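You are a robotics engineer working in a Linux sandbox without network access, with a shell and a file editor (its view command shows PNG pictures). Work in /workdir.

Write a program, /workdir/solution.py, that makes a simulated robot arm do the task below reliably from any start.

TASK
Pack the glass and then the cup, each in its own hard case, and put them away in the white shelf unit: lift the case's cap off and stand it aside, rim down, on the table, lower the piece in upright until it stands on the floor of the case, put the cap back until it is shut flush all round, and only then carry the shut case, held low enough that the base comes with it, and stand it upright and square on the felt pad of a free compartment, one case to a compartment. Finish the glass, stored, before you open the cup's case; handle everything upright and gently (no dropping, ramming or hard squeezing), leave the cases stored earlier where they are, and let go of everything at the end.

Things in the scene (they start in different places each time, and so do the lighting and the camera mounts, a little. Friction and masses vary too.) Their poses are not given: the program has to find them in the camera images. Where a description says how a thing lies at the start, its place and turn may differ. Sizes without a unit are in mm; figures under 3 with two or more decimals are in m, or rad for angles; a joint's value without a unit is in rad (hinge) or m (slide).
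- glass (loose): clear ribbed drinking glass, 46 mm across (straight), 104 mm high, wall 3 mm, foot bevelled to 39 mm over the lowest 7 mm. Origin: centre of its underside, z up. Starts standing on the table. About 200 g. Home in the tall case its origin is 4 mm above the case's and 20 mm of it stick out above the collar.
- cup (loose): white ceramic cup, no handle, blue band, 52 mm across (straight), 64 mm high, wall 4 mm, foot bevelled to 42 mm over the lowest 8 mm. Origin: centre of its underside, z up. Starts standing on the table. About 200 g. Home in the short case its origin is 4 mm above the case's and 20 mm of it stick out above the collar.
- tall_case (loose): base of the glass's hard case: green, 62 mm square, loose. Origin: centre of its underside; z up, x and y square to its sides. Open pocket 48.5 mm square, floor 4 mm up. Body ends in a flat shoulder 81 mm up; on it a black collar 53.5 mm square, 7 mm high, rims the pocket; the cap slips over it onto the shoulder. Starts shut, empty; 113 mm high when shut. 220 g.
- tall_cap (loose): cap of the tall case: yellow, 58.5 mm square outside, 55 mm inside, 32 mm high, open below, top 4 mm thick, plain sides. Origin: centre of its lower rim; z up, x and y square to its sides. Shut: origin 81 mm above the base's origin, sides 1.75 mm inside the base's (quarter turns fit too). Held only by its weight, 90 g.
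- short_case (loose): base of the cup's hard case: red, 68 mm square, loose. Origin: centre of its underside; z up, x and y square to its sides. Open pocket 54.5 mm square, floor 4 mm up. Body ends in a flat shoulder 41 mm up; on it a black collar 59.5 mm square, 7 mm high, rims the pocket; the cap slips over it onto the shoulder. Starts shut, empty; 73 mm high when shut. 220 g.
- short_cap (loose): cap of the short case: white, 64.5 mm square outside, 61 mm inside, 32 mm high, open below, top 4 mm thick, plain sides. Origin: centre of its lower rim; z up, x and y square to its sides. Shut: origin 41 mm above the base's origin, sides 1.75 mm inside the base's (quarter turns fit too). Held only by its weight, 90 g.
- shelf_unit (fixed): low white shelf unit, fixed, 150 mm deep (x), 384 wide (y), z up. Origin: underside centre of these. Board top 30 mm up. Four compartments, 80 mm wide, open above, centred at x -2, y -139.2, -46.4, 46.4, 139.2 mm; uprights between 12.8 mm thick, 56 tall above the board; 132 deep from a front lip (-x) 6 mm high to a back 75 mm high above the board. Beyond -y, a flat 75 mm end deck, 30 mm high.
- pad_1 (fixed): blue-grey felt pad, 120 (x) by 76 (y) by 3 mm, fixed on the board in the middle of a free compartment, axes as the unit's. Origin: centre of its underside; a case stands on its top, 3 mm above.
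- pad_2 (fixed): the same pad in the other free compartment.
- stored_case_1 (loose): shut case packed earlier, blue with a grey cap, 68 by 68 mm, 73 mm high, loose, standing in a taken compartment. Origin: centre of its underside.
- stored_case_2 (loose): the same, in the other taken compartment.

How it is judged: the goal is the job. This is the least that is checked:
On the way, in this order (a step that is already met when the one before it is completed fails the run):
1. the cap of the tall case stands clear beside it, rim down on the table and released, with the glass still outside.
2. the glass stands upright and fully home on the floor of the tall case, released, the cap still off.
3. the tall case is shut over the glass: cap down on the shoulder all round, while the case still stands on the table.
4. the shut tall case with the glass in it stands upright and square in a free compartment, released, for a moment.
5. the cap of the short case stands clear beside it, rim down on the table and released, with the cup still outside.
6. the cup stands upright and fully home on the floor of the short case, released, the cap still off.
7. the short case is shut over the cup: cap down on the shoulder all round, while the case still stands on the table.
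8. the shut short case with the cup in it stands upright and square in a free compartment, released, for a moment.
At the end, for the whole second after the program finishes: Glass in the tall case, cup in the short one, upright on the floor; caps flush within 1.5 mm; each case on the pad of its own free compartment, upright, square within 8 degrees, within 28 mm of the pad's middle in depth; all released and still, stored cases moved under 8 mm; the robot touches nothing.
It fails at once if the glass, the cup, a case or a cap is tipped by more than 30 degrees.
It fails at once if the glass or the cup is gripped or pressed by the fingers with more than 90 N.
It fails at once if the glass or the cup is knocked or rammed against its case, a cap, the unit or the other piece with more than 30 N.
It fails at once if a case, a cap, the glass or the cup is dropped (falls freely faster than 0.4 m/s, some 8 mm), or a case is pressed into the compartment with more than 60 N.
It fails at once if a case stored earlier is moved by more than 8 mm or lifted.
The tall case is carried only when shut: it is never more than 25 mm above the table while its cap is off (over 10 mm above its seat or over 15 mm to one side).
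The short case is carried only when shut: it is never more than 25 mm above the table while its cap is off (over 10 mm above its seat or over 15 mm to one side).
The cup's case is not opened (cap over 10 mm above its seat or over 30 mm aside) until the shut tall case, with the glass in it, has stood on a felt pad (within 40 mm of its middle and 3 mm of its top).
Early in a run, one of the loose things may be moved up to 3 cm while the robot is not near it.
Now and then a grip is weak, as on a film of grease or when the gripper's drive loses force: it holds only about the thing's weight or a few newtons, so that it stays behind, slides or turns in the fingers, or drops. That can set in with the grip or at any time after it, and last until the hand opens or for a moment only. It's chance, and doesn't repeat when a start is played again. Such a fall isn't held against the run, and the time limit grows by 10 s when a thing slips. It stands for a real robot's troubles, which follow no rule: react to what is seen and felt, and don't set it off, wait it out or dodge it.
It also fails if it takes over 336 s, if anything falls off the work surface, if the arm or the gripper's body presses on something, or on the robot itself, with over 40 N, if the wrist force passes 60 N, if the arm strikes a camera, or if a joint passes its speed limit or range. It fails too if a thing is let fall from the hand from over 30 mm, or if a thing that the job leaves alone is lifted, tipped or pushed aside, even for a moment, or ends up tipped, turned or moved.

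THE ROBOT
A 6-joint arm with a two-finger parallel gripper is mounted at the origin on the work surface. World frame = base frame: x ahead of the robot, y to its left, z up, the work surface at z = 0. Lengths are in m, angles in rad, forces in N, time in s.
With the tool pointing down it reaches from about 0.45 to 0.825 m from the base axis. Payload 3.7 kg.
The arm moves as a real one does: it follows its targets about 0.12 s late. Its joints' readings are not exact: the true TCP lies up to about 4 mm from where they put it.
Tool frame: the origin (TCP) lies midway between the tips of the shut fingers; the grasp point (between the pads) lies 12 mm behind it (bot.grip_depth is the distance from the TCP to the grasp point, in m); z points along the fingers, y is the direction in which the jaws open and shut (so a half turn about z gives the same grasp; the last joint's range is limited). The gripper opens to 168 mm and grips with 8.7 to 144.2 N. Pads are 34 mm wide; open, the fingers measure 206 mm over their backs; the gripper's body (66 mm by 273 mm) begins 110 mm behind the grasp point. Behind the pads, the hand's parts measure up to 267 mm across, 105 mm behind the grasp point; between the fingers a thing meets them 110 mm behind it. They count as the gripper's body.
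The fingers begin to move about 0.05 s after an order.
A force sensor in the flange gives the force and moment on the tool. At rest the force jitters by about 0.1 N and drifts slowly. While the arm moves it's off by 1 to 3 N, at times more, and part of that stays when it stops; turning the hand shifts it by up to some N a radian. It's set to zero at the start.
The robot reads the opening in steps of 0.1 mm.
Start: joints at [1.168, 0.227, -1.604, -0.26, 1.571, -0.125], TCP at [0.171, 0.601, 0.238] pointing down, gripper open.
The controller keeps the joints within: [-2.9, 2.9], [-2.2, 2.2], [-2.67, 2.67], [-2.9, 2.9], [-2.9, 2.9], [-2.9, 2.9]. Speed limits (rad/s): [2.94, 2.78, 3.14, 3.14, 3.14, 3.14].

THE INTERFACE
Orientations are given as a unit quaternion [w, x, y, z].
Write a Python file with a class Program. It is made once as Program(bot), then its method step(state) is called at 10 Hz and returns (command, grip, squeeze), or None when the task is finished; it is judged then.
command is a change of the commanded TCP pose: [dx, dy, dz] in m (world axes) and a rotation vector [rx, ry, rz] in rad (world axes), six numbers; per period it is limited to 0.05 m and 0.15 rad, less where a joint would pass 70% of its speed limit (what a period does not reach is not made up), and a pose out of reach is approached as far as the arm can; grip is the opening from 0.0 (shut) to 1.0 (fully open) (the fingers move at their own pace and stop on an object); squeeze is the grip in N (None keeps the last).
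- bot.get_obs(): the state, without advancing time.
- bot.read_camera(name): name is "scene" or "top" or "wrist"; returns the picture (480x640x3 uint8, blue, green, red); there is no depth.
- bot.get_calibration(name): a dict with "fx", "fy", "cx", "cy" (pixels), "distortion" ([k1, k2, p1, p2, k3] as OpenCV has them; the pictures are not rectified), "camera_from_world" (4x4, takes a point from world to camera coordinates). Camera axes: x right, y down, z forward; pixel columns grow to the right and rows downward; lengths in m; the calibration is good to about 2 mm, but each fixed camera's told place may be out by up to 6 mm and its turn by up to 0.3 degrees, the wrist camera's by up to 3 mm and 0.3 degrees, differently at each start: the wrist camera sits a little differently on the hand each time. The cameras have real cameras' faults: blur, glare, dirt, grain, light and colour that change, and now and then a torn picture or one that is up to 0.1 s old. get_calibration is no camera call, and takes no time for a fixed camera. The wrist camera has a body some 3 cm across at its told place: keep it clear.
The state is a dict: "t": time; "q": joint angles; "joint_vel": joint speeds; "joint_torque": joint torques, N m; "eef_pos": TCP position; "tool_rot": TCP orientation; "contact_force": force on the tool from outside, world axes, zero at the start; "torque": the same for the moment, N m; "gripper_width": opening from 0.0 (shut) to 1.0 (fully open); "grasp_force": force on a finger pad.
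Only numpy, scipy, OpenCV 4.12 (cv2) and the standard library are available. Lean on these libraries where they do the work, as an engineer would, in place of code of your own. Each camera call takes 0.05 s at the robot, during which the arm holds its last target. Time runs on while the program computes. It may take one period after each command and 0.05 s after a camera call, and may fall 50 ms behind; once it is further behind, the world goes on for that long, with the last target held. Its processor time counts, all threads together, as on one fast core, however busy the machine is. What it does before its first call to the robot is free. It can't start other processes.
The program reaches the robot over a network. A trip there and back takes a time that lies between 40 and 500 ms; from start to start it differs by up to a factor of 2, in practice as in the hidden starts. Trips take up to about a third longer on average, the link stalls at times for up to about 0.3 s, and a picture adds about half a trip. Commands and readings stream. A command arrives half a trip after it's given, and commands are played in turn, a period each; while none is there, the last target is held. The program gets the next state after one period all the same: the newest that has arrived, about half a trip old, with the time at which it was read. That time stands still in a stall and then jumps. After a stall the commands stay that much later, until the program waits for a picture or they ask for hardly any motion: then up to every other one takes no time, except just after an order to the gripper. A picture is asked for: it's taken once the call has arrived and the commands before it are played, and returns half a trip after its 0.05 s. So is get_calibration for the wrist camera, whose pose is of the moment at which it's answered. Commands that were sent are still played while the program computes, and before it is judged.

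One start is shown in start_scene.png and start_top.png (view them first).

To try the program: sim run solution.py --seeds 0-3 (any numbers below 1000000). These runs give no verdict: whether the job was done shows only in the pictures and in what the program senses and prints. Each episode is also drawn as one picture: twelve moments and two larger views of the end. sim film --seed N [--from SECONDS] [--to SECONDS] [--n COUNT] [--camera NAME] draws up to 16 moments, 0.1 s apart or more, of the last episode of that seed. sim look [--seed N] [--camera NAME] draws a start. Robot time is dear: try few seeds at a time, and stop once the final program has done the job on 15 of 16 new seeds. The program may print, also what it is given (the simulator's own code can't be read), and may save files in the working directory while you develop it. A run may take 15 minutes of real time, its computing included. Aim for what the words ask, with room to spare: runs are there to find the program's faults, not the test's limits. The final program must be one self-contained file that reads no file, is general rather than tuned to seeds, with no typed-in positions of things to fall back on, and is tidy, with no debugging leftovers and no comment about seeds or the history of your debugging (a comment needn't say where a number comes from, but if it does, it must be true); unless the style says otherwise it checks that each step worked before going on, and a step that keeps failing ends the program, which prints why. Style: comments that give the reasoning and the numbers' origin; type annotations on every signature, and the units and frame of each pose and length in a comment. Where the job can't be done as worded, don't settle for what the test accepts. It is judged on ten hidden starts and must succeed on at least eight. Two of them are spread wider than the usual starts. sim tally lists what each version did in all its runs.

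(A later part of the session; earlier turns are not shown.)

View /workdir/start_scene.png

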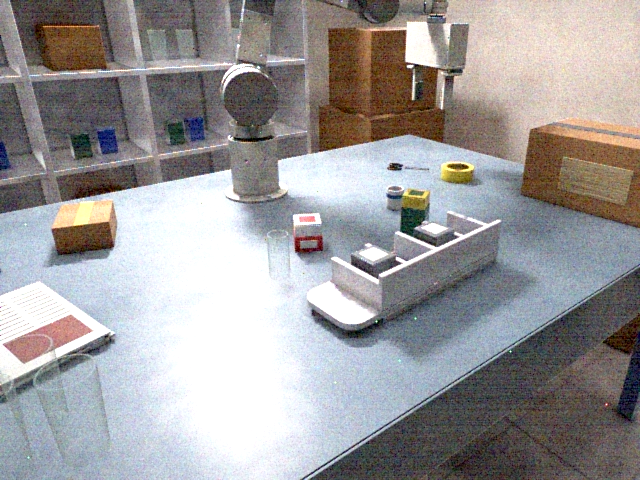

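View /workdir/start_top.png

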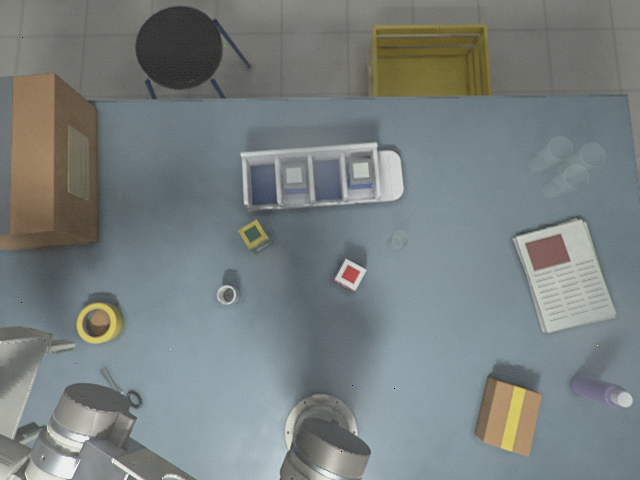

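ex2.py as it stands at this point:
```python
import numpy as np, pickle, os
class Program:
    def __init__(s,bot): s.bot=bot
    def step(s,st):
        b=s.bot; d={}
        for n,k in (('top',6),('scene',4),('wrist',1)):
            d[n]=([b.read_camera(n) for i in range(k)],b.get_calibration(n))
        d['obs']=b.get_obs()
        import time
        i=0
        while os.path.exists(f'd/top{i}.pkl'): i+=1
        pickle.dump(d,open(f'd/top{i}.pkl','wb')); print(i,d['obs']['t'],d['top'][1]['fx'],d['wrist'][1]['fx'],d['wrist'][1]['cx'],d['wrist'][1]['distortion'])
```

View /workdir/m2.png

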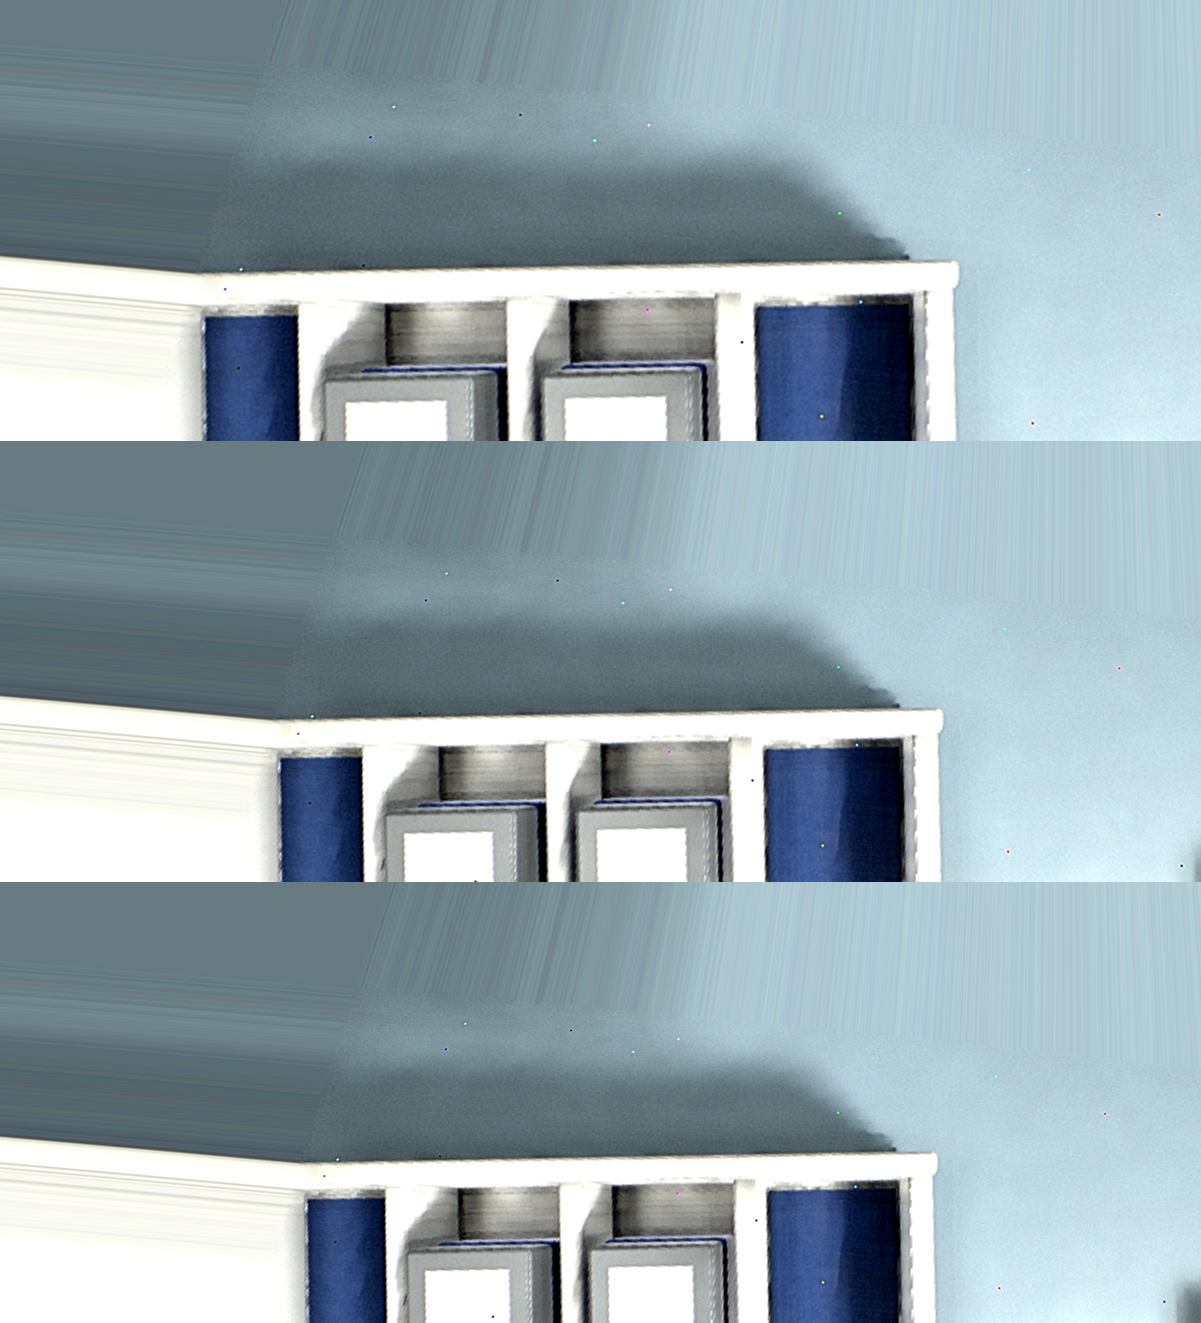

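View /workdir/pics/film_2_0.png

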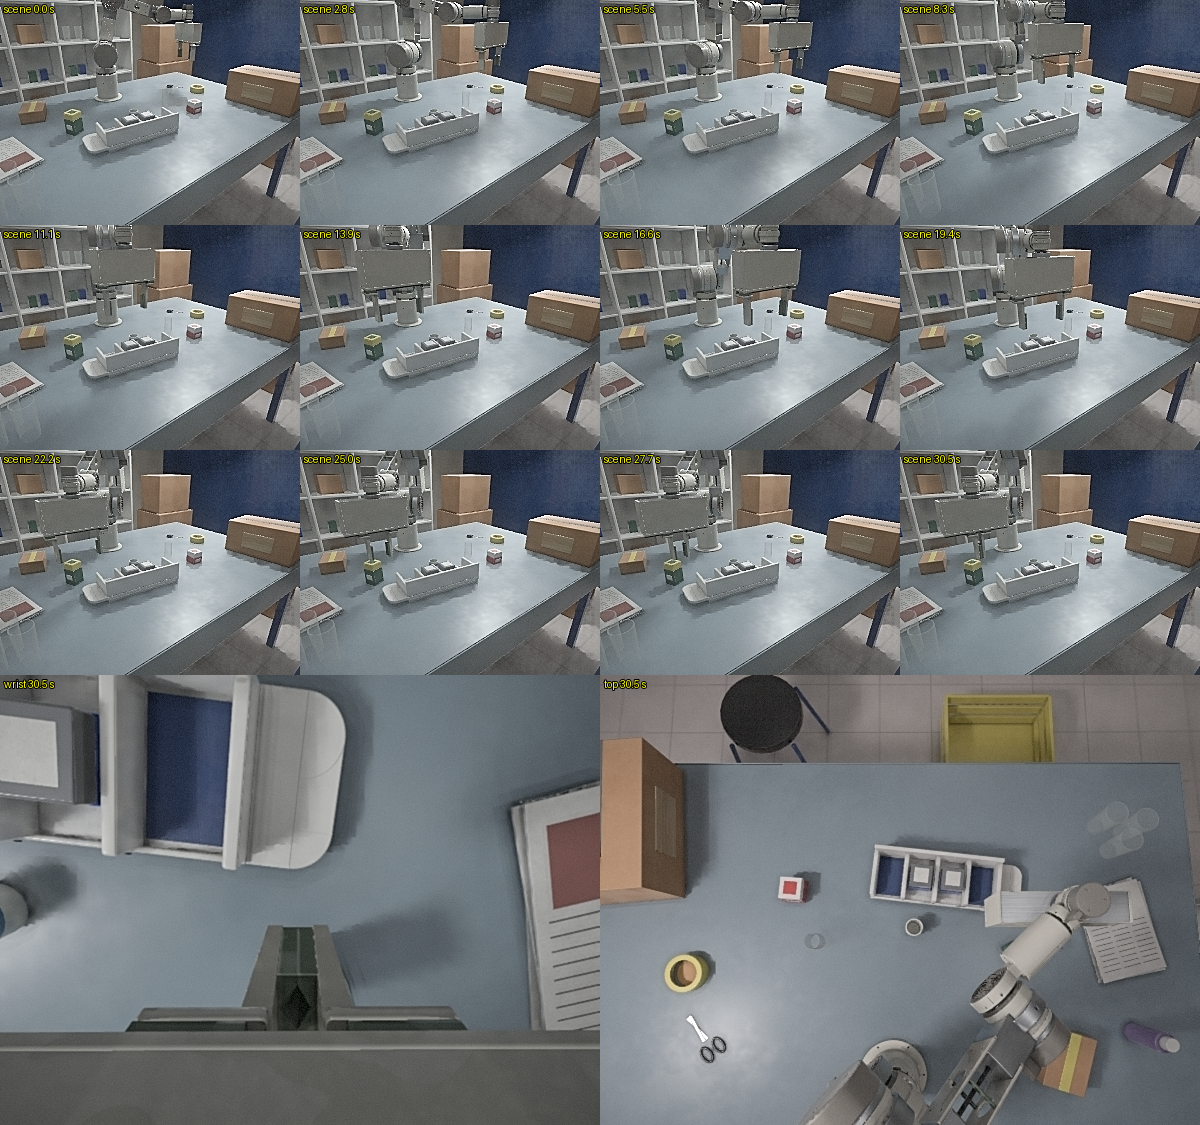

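```bash
mkdir -p /workdir/src; cd /workdir; cat > src/a_head.py <<'E'
"""Pack the glass and the cup in their cases and put the cases away in the shelf unit.

The top camera finds everything to about a centimetre. The wrist camera, calibrated at the start
against the tall case's cap, measures each thing again just before it is handled and checks each
step afterwards. Things are set down by feel, and carried close to the table where there is room,
so that one that slips has no height to fall from.

Units and frames, unless a comment says otherwise: m, rad, N, s; world frame (x ahead, y left,
z up, table at z = 0). A "yaw" is a turn about world z. The hand always points straight down, so
its pose is [x, y, z, yaw]: the TCP, and the direction of tool x. The jaws close across that
direction, and the wrist camera sits 92 mm along it.
"""
from __future__ import annotations

from dataclasses import dataclass, field, replace
from typing import Any, Callable, Generator, Optional, Sequence, TypeVar

import cv2
import numpy as np
from scipy import ndimage, optimize, sparse
from scipy.sparse import csgraph
from scipy.spatial.transform import Rotation

cv2.setNumThreads(1)  # all threads' time is charged, so more of them gain nothing

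Array = np.ndarray
Result = TypeVar("Result")
Order = tuple[Array, float, Optional[float]]  # what Program.step returns
Steps = Generator[Order, None, Result]  # a routine that gives one order per control period

MM = 1e-3
QUARTER = np.pi / 2


@dataclass(frozen=True)
class Kit:
    """A piece and its case. Sizes in m, from the task's description except `label`."""

    piece: str
    diameter: float
    wall: float
    height: float  # of the piece
    body: float  # side of the case's base
    shoulder: float  # height at which the cap's rim rests
    collar: float  # outer side of the collar
    cap: float  # outer side of the cap
    label: float  # side of the coloured square on the cap, measured in wrist pictures
    channel: int  # colour channel (B, G, R) in which that square is darkest against the cap


GLASS = Kit("glass", 46 * MM, 3 * MM, 104 * MM, 62 * MM, 81 * MM, 53.5 * MM, 58.5 * MM, 35 * MM, 2)
CUP = Kit("cup", 52 * MM, 4 * MM, 64 * MM, 68 * MM, 41 * MM, 59.5 * MM, 64.5 * MM, 39 * MM, 1)
CAP_HEIGHT, COLLAR_HEIGHT, COLLAR_WALL, CASE_FLOOR = 32 * MM, 7 * MM, 2.5 * MM, 4 * MM

# The shelf unit in its own frame (m), from the description.
BAY_X = -2 * MM
BAY_YS = np.array([-139.2, -46.4, 46.4, 139.2]) * MM
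UPRIGHT_YS = np.arange(-2, 3) * 92.8 * MM
UPRIGHT_WIDTH = 12.8 * MM
SHELF_HALF = np.array([75, 192]) * MM
DECK_LENGTH = 75 * MM
PAD_HALF = np.array([60, 38]) * MM
PAD_TOP, LIP_TOP, UPRIGHT_TOP, BACK_TOP = 33 * MM, 36 * MM, 86 * MM, 105 * MM
STORED_TOP = PAD_TOP + 73 * MM


class Setback(Exception):
    """A step did not work; it may work when tried again."""


class Failure(Exception):
    """The job cannot go on."""


def turn(yaw: float) -> Array:
    """The 2x2 matrix that turns by `yaw` (rad)."""
    return np.array([[np.cos(yaw), -np.sin(yaw)], [np.sin(yaw), np.cos(yaw)]])


def wrap(angle: float, period: float = 2 * np.pi) -> float:
    """`angle` (rad) brought within half a `period` of zero."""
    return (angle + period / 2) % period - period / 2


@dataclass(frozen=True)
class Spot:
    """Where a thing stands: its centre `xy` (m, world) and its `yaw` (rad)."""

    xy: Array
    yaw: float = 0.0

    def at(self, x: float, y: float) -> Array:
        """World xy (m) of the point (x, y) (m) of this thing's frame."""
        return self.xy + turn(self.yaw) @ (x, y)

    def local(self, xy: Array) -> Array:
        """World points (..., 2) (m) in this thing's frame."""
        return (xy - self.xy) @ turn(self.yaw)

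    def distance(self, other: Spot) -> float:
        """Between the centres, m."""
        return float(np.linalg.norm(self.xy - other.xy))


E
cat > src/b_vision.py <<'E'
# ---------------------------------------------------------------------------------------------
# Vision. The height of every top face is known, so a picture is warped onto the plane of that
# face. In such a plan view the face has its true shape and size, whatever the viewpoint.
# ---------------------------------------------------------------------------------------------

@dataclass(frozen=True)
class Grid:
    """A metric raster: columns along x and rows along y of `centre`'s frame."""

    centre: Spot
    half: tuple[float, float]  # m, from the centre to the border along x and y
    step: float  # m per cell

    @property
    def middle(self) -> Array:
        """(column, row) of the centre."""
        return np.round(np.array(self.half) / self.step).astype(int)

    def offsets(self) -> Array:
        """(rows, columns, 2): each cell's place in the grid's own frame, m."""
        return np.dstack(np.meshgrid(*(np.arange(-n, n + 1) * self.step for n in self.middle)))

    def points(self) -> Array:
        """(rows, columns, 2): each cell's world xy, m."""
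        return self.centre.xy + self.offsets() @ turn(self.centre.yaw).T

    def world(self, row: float, column: float) -> Array:
        """World xy (m) of a cell."""
        return self.centre.at(*(np.array([column, row]) - self.middle) * self.step)

    def cell(self, xy: Array) -> tuple[int, int]:
        """(row, column) of the cell nearest to world `xy` (m)."""
        nearest = np.round(self.centre.local(xy) / self.step).astype(int) + self.middle
        column, row = np.clip(nearest, 0, 2 * self.middle)
        return int(row), int(column)


@dataclass(frozen=True)
class Shot:
    """A picture (float BGR), its lens, and the camera's pose (4x4, camera to world, m)."""

    image: Array
    matrix: Array
    distortion: Array
    pose: Array

    def plan(self, grid: Grid, z: float) -> Array:
        """The picture warped onto `grid`, laid level at height `z` (m)."""
        world_from_cell = np.zeros((4, 3))
        world_from_cell[:2, :2] = turn(grid.centre.yaw) * grid.step
        world_from_cell[:, 2] = [*grid.world(0, 0), z, 1]
        cell_from_ray = np.linalg.inv(np.linalg.inv(self.pose)[:3] @ world_from_cell)
        size = tuple(int(n) for n in 2 * grid.middle + 1)
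        maps = cv2.initUndistortRectifyMap(self.matrix, self.distortion, cell_from_ray, np.eye(3),
                                           size, cv2.CV_32FC1)
        warped = cv2.remap(self.image, *maps, cv2.INTER_CUBIC, borderMode=cv2.BORDER_REPLICATE)
        return np.clip(warped, 0, 255)


def lightness(plan: Array) -> Array:
    """Log brightness, in which contrast does not depend on the lighting's strength."""
    return np.log(plan.mean(axis=2) + 10)


def tint(plan: Array, more: int, less: int) -> Array:
    """Log ratio of two colour channels (0 blue, 1 green, 2 red)."""
    return np.log((plan[..., more] + 20) / (plan[..., less] + 20))


def band_pass(image: Array, fine: float, coarse: float) -> Array:
    """Keeps the detail between two blur widths (cells): drops grain, shading and glare."""
    return cv2.GaussianBlur(image, (0, 0), fine) - cv2.GaussianBlur(image, (0, 0), coarse)


def correlate(image: Array, pattern: Array, support: Array, floor: float) -> Array:
    """Correlation coefficient of `image` with `pattern` over `support`, at every cell.

    `floor` is added to the image's spread, so that bare table with a faint chance likeness
    scores low.
    """
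    weight = (support / support.sum()).astype(np.float32)
    pattern = pattern - (pattern * weight).sum()
    kernel = (pattern * weight / np.sqrt((pattern ** 2 * weight).sum())).astype(np.float32)
    variance = cv2.filter2D(image ** 2, -1, weight) - cv2.filter2D(image, -1, weight) ** 2
    return cv2.filter2D(image, -1, kernel) / np.sqrt(np.maximum(variance, 0) + floor ** 2)


def inside(offsets: Array, half: Sequence[float], step: float) -> Array:
    """How far (0 to 1) cells of size `step` at `offsets` lie in a centred rectangle (all m)."""
    return np.clip((np.array(half) - np.abs(offsets)) / step + 0.5, 0, 1).prod(axis=-1)


def search(grid: Grid, yaws: Array, score: Callable[[float], Array],
           allowed: Optional[Array] = None) -> tuple[Spot, float]:
    """The best place and yaw, given a map of scores over `grid` for each yaw (rad, grid frame)."""
    scores = np.array([score(yaw) for yaw in yaws])
    if allowed is not None:
        scores = np.where(allowed, scores, -1)
    index, row, column = np.unravel_index(scores.argmax(), scores.shape)
    return Spot(grid.world(row, column), grid.centre.yaw + yaws[index]), float(scores.max())


def find_cap(shot: Shot, kit: Kit, grid: Grid, z: float,
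             allowed: Optional[Array] = None) -> tuple[Spot, float]:
    """Best match, and its score, for a cap whose top is at height `z` (m).

    Both the colour and the brightness of the label and its light border have to match: the
    clutter has yellow and red things too.
    """
    plan = shot.plan(grid, z)
    colour = tint(plan, 0, 2) if kit is GLASS else tint(plan, 2, 1)  # high on the label
    shade = -np.log(plan[..., kit.channel] + 10)
    offsets = Grid(Spot(np.zeros(2)), (0.7 * kit.cap,) * 2, grid.step).offsets()

    def score(yaw: float) -> Array:
        local = offsets @ turn(yaw)
        label = inside(local, [kit.label / 2] * 2, grid.step)
        top = inside(local, [kit.cap / 2 - 2 * MM] * 2, grid.step)
        return np.minimum(correlate(colour, label, top, 0.04), correlate(shade, label, top, 0.04))

    return search(grid, np.radians(np.arange(0, 90, 10)), score, allowed)


def ring_scores(shot: Shot, kit: Kit, grid: Grid, z: float) -> Array:
    """At each cell, how much the picture looks like the piece's rim at height `z` (m)."""
    detail = band_pass(lightness(shot.plan(grid, z)), 1.2 * MM / grid.step, 4 * MM / grid.step)
    radius = np.linalg.norm(Grid(grid.centre, (kit.diameter,) * 2, grid.step).offsets(), axis=2)
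    across = (radius - (kit.diameter - kit.wall) / 2).astype(np.float32)
    ring = band_pass(np.exp(-(across / kit.wall) ** 2), 0.3, 4 * MM / grid.step)
    support = np.abs(across) < 8 * MM
    if kit is CUP:  # strong contrast is what tells the white rim from the glass's
        return correlate(detail, ring, support, 0.05)
    # Clear glass shows as a light ring on a dark table and as a dark one where the table shines.
    return np.abs(correlate(detail, ring, support, 0.004))


def find_piece(shot: Shot, kit: Kit, grid: Grid, z: float,
               allowed: Optional[Array] = None) -> tuple[Spot, float]:
    """Best match, and its score, for the piece with its rim at height `z` (m)."""
    return search(grid, np.zeros(1), lambda _: ring_scores(shot, kit, grid, z), allowed)


def find_shelf(shot: Shot, grid: Grid) -> tuple[Spot, float]:
    """Best match, and its score, for the comb that the uprights and the back make from above."""
    def match(area: Grid, yaws: Array) -> tuple[Spot, float]:
        detail = band_pass(lightness(shot.plan(area, UPRIGHT_TOP)), 0.7, 12 * MM / area.step)
        offsets = Grid(area.centre, (0.22, 0.22), area.step).offsets()

        def score(yaw: float) -> Array:
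            local = offsets @ turn(yaw)
            bars = [inside(local - (0, y), (SHELF_HALF[0], UPRIGHT_WIDTH / 2), area.step)
                    for y in UPRIGHT_YS]
            bars.append(inside(local - (74 * MM, 0), (6 * MM, SHELF_HALF[1]), area.step))
            comb = band_pass(np.max(bars, axis=0), 0.7, 12 * MM / area.step)
            return correlate(detail, comb, inside(local, SHELF_HALF + 15 * MM, area.step), 0.02)

        return search(area, yaws, score)

    rough, _ = match(replace(grid, step=4 * MM), np.radians(np.arange(-45, 46, 3)))
    return match(Grid(rough, (0.11, 0.23), 2 * MM), np.radians(np.arange(-2, 2.1, 0.5)))


def free_bays(shot: Shot, shelf: Spot) -> list[int]:
    """The two compartments whose middles are bluest: felt there, a grey cap in the others."""
    def blueness(y: float) -> float:
        patch = Grid(Spot(shelf.at(BAY_X, y), shelf.yaw), (40 * MM, 15 * MM), 2 * MM)
        return float(np.median(tint(shot.plan(patch, PAD_TOP), 0, 2)))

    return sorted(int(bay) for bay in np.argsort([blueness(y) for y in BAY_YS])[-2:])


def peaks(profiles: Array) -> tuple[Array, Array]:
    """Place (in cells, to a fraction of one) and height of the maximum of each row."""
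    index = profiles[:, 1:-1].argmax(axis=1) + 1
    before, top, after = (profiles[np.arange(len(index)), index + k] for k in (-1, 0, 1))
    shift = 0.5 * (after - before) / np.maximum(2 * top - before - after, 1e-9)
    return index + np.clip(shift, -1, 1), top


@dataclass(frozen=True)
class Fit:
    """A measured outline."""

    spot: Spot
    growth: float  # m by which its edges lie outside the nominal ones
    agreement: float  # share of the edge samples that lie on it


def fit_rectangle(shot: Shot, guess: Spot, z: float, half: Sequence[float], reach: float,
                  feature: Callable[[Array], Array]) -> Fit:
    """Fits a level rectangle (half sides `half`, height `z`) whose edges are within `reach` (m)
    of `guess`'s and across which `feature` rises outwards.

    The size is left free: blur and overexposure move all four edges alike, which then does not
    move the centre.
    """
    step, pieces = 0.25 * MM, 8  # under half a pixel; samples per side
    spot, growth = guess, 0.0
    for window in (reach, min(reach, 2 * MM), min(reach, 1.5 * MM)):
        rows, misses = [], []
        for side in range(4):
            depth, width = half[side % 2] + growth, 0.8 * half[1 - side % 2]
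            facing = Spot(spot.xy, spot.yaw + side * QUARTER)
            strip = Grid(Spot(facing.at(depth, 0), facing.yaw), (window + 2 * MM, width), step)
            slope = ndimage.gaussian_filter1d(feature(shot.plan(strip, z)), 0.5 * MM / step, order=1)
            margin = round(2 * MM / step)
            bands = np.array_split(np.arange(len(slope)), pieces)
            places, _ = peaks(np.array([slope[band, margin:-margin].mean(axis=0) for band in bands]))
            for band, place in zip(bands, places):
                along = (band.mean() - strip.middle[1]) * step
                rows.append([np.cos(side * QUARTER), np.sin(side * QUARTER), -along, 1])
                misses.append((place + margin - strip.middle[0]) * step)
        change, errors = robust_solve(np.array(rows), np.array(misses))
        spot, growth = Spot(spot.at(*change[:2]), spot.yaw + change[2]), growth + change[3]
    return Fit(spot, growth, float(np.mean(np.abs(errors) < 0.4 * MM)))


def fit_rim(shot: Shot, kit: Kit, guess: Spot, z: float) -> Fit:
    """Fits the rim of the piece, at height `z` (m) and within 3 mm of `guess`, as a thin ring."""
    step, sectors = 0.25 * MM, 24
    radius = (kit.diameter - kit.wall) / 2
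    angles = (np.arange(sectors) + 0.5) * 2 * np.pi / sectors
    spot, growth = guess, 0.0
    for window in (3 * MM, 2 * MM, 1.5 * MM):
        grid = Grid(Spot(spot.xy), (radius + 12 * MM,) * 2, step)
        count = int(grid.middle[0])
        polar = cv2.warpPolar(lightness(shot.plan(grid, z)), (count, sectors * 12), (count, count),
                              count, cv2.INTER_LINEAR)
        profiles = polar.reshape(sectors, 12, count).mean(axis=1)
        ridge = -ndimage.gaussian_filter1d(profiles, 0.4 * kit.wall / step, order=2)
        first, last = (round((radius + growth + side * window) / step) for side in (-1, 1))
        if kit is GLASS:  # light or dark, as in ring_scores
            ridge = ridge * np.sign(np.median(ridge[:, round(radius / step)]))
        places, _ = peaks(ridge[:, first:last + 1])
        rows = np.column_stack([np.cos(angles), np.sin(angles), np.ones(sectors)])
        change, errors = robust_solve(rows, (places + first) * step - radius)
        spot, growth = Spot(spot.xy + change[:2]), change[2]
    return Fit(spot, growth, float(np.mean(np.abs(errors) < 0.6 * MM)))


def robust_solve(rows: Array, values: Array) -> tuple[Array, Array]:
    """Solves rows @ x = values (m), discounting outliers; returns x and what is left over (m)."""
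    solution = np.zeros(rows.shape[1])
    for loss in ("soft_l1", "cauchy"):  # the convex loss finds the start for the harsher one
        solution = optimize.least_squares(lambda x: rows @ x - values / MM, solution,
                                          jac=lambda _: rows, loss=loss, f_scale=0.2).x
    return solution * MM, rows @ solution * MM - values


def fit_label(shot: Shot, kit: Kit, guess: Spot, z: float) -> Fit:
    """Fits the label on a cap whose top is at height `z` (m)."""
    return fit_rectangle(shot, guess, z, [kit.label / 2] * 2, 5 * MM,
                         lambda plan: plan[..., kit.channel])


def fit_pad(shot: Shot, guess: Spot) -> Fit:
    """Fits a felt pad, which is dark against the white board, above all in red."""
    return fit_rectangle(shot, guess, PAD_TOP, PAD_HALF, 12 * MM, lambda plan: plan[..., 2])


E
cat > t2.py <<'E'
import pickle,time
exec(open('src/a_head.py').read()+open('src/b_vision.py').read())
np.set_printoptions(precision=3,suppress=True,linewidth=150)
def mk(im,c): return Shot(np.asarray(im,'f4'),np.array([[c['fx'],0,c['cx']],[0,c['fy'],c['cy']],[0,0,1]]),np.array(c['distortion']),np.linalg.inv(c['camera_from_world']))
G=Grid(Spot(np.array([.55,0])),(.35,.66),.002); P=G.points(); r=np.linalg.norm(P,axis=2); ok=(r>.38)&(r<.86)
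out=[]
for i in range(20):
    d=pickle.load(open(f'd/top{i}.pkl','rb')); sh=mk(np.mean(d['top'][0],0),d['top'][1]); t=time.time()
    s,ss=find_shelf(sh,G); t1=time.time(); l=s.local(P); al=ok&~((abs(l[...,0])<.09)&(l[...,1]<.21)&(l[...,1]>-.28))
    a,sa=find_cap(sh,GLASS,G,.113,al); b,sb=find_cap(sh,CUP,G,.073,al)
    far=lambda s,d:np.linalg.norm(P-s.xy,axis=2)>d
    sa2=find_cap(sh,GLASS,G,.113,al&far(a,.05))[1];sb2=find_cap(sh,CUP,G,.073,al&far(b,.05))[1]
    al&=far(a,.05)&far(b,.05)
    c,sc=find_piece(sh,CUP,G,.064,al); al&=far(c,.045); sc2=find_piece(sh,CUP,G,.064,al)[1]
    g,sg=find_piece(sh,GLASS,G,.104,al); g2,sg2=find_piece(sh,GLASS,G,.104,al&far(g,.05))
    print(i,s.xy,round(np.degrees(s.yaw)),free_bays(sh,s),np.array([ss,sa,sa2,sb,sb2,sc,sc2,sg,sg2]),np.array([np.linalg.norm(k.xy) for k in (a,b,c,g)]),round(t1-t,2),round(time.time()-t1,2))
    im=sh.plan(G,.09).astype('u1').copy()
    for k,col in ((a,(0,255,0)),(b,(0,0,255)),(c,(255,0,0)),(g,(255,255,0)),(g2,(0,0,0))): cv2.circle(im,G.cell(k.xy)[::-1],22,col,1)
    cv2.polylines(im,[np.array([G.cell(s.at(x,y))[::-1] for x,y in SHELF_HALF*[[1,1],[1,-1],[-1,-1],[-1,1]]])],True,(255,0,255))
    out.append(im.transpose(1,0,2)[::-1,::-1])
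cv2.imwrite('m.png',cv2.resize(np.vstack([np.hstack(out[i:i+4]) for i in range(0,20,4)]),None,fx=.75,fy=.75,interpolation=cv2.INTER_AREA))
log,pics=pickle.load(open('d/ex1.pkl','rb'))
sh=mk(*pics[3][1:3]); W=Grid(Spot(np.array([.55,.28])),(.1,.15),.001)
b,sb=find_cap(sh,CUP,W,.073); print(b,sb,fit_label(sh,CUP,b,.073))
g,sg=find_piece(sh,GLASS,W,.104);print(g,sg,fit_rim(sh,GLASS,g,.104))
E
python3 t2.py
```

View /workdir/m.png

```text
0 [ 0.582 -0.128] -6 [0, 3] [0.669 0.936 0.5   0.937 0.53  0.714 0.276 0.86  0.377] [0.52  0.636 0.44  0.446] 0.97 3.59
1 [0.69  0.092] 6 [0, 1] [0.697 0.929 0.502 0.943 0.527 0.585 0.245 0.77  0.4  ] [0.422 0.658 0.655 0.524] 0.92 3.77
2 [ 0.622 -0.092] -6 [1, 2] [0.672 0.929 0.462 0.943 0.532 0.728 0.255 0.498 0.453] [0.572 0.54  0.45  0.629] 0.96 3.13
3 [0.662 0.084] 1 [1, 2] [0.716 0.943 0.474 0.941 0.516 0.78  0.265 0.557 0.377] [0.611 0.484 0.51  0.419] 0.83 2.73
4 [ 0.644 -0.102] -6 [0, 3] [0.679 0.937 0.459 0.946 0.537 0.425 0.243 0.605 0.396] [0.527 0.433 0.523 0.472] 0.71 3.42
5 [0.56  0.082] -3 [0, 3] [0.704 0.94  0.368 0.948 0.517 0.714 0.248 0.578 0.448] [0.634 0.458 0.549 0.459] 0.92 3.46
6 [0.648 0.004] -2 [2, 3] [0.684 0.93  0.471 0.95  0.533 0.707 0.311 0.523 0.368] [0.438 0.528 0.505 0.517] 0.91 3.52
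7 [0.632 0.128] -3 [1, 3] [0.693 0.929 0.46  0.952 0.532 0.722 0.302 0.715 0.398] [0.433 0.488 0.5   0.626] 0.8 3.39
8 [0.586 0.14 ] 4 [0, 2] [0.635 0.931 0.447 0.948 0.531 0.713 0.273 0.732 0.356] [0.457 0.452 0.479 0.426] 0.79 3.29
9 [0.677 0.096] 4 [2, 3] [0.624 0.919 0.431 0.905 0.535 0.657 0.293 0.602 0.434] [0.544 0.448 0.551 0.454] 0.78 3.01
10 [ 0.692 -0.024] -5 [0, 1] [0.682 0.938 0.454 0.944 0.526 0.619 0.233 0.882 0.422] [0.571 0.512 0.524 0.6  ] 0.85 3.19
11 [0.72  0.083] -6 [1, 3] [0.644 0.904 0.433 0.905 0.529 0.593 0.211 0.645 0.399] [0.6   0.52  0.552 0.54 ] 0.84 3.58
12 [0.674 0.124] -5 [2, 3] [0.666 0.934 0.448 0.938 0.49  0.748 0.274 0.525 0.376] [0.608 0.593 0.483 0.604] 0.9 3.42
13 [0.668 0.024] -3 [2, 3] [0.721 0.942 0.475 0.942 0.505 0.772 0.213 0.457 0.431] [0.508 0.446 0.423 0.529] 0.95 3.61
14 [0.69 0.1 ] 5 [0, 1] [0.706 0.929 0.44  0.949 0.53  0.762 0.265 0.717 0.407] [0.635 0.507 0.527 0.546] 0.89 3.55
15 [0.586 0.006] -6 [0, 1] [0.706 0.94  0.434 0.949 0.514 0.727 0.263 0.484 0.398] [0.42  0.621 0.458 0.613] 0.87 3.44
16 [0.666 0.072] -3 [0, 3] [0.687 0.936 0.436 0.942 0.496 0.763 0.259 0.596 0.35 ] [0.524 0.538 0.675 0.466] 0.89 3.23
17 [0.662 0.02 ] -2 [1, 3] [0.672 0.923 0.513 0.949 0.537 0.749 0.24  0.777 0.4  ] [0.512 0.453 0.538 0.479] 0.67 2.61
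18 [0.678 0.124] -6 [0, 2] [0.609 0.926 0.44  0.926 0.532 0.595 0.229 0.547 0.395] [0.588 0.439 0.441 0.642] 0.86 3.21
19 [0.707 0.139] -6 [0, 1] [0.682 0.943 0.448 0.933 0.456 0.74  0.278 0.457 0.426] [0.453 0.617 0.48  0.658] 0.86 3.42
Spot(xy=array([0.548, 0.303]), yaw=np.float64(0.0)) 0.9392693638801575 Fit(spot=Spot(xy=array([0.548, 0.303]), yaw=np.float64(-0.07851635854668035)), growth=np.float64(-4.957157026922997e-05), agreement=1.0)
Spot(xy=array([0.461, 0.156]), yaw=np.float64(0.0)) 0.30016517639160156 Fit(spot=Spot(xy=array([0.461, 0.158]), yaw=0.0), growth=np.float64(0.001510350967128667), agreement=0.5416666666666666)
```

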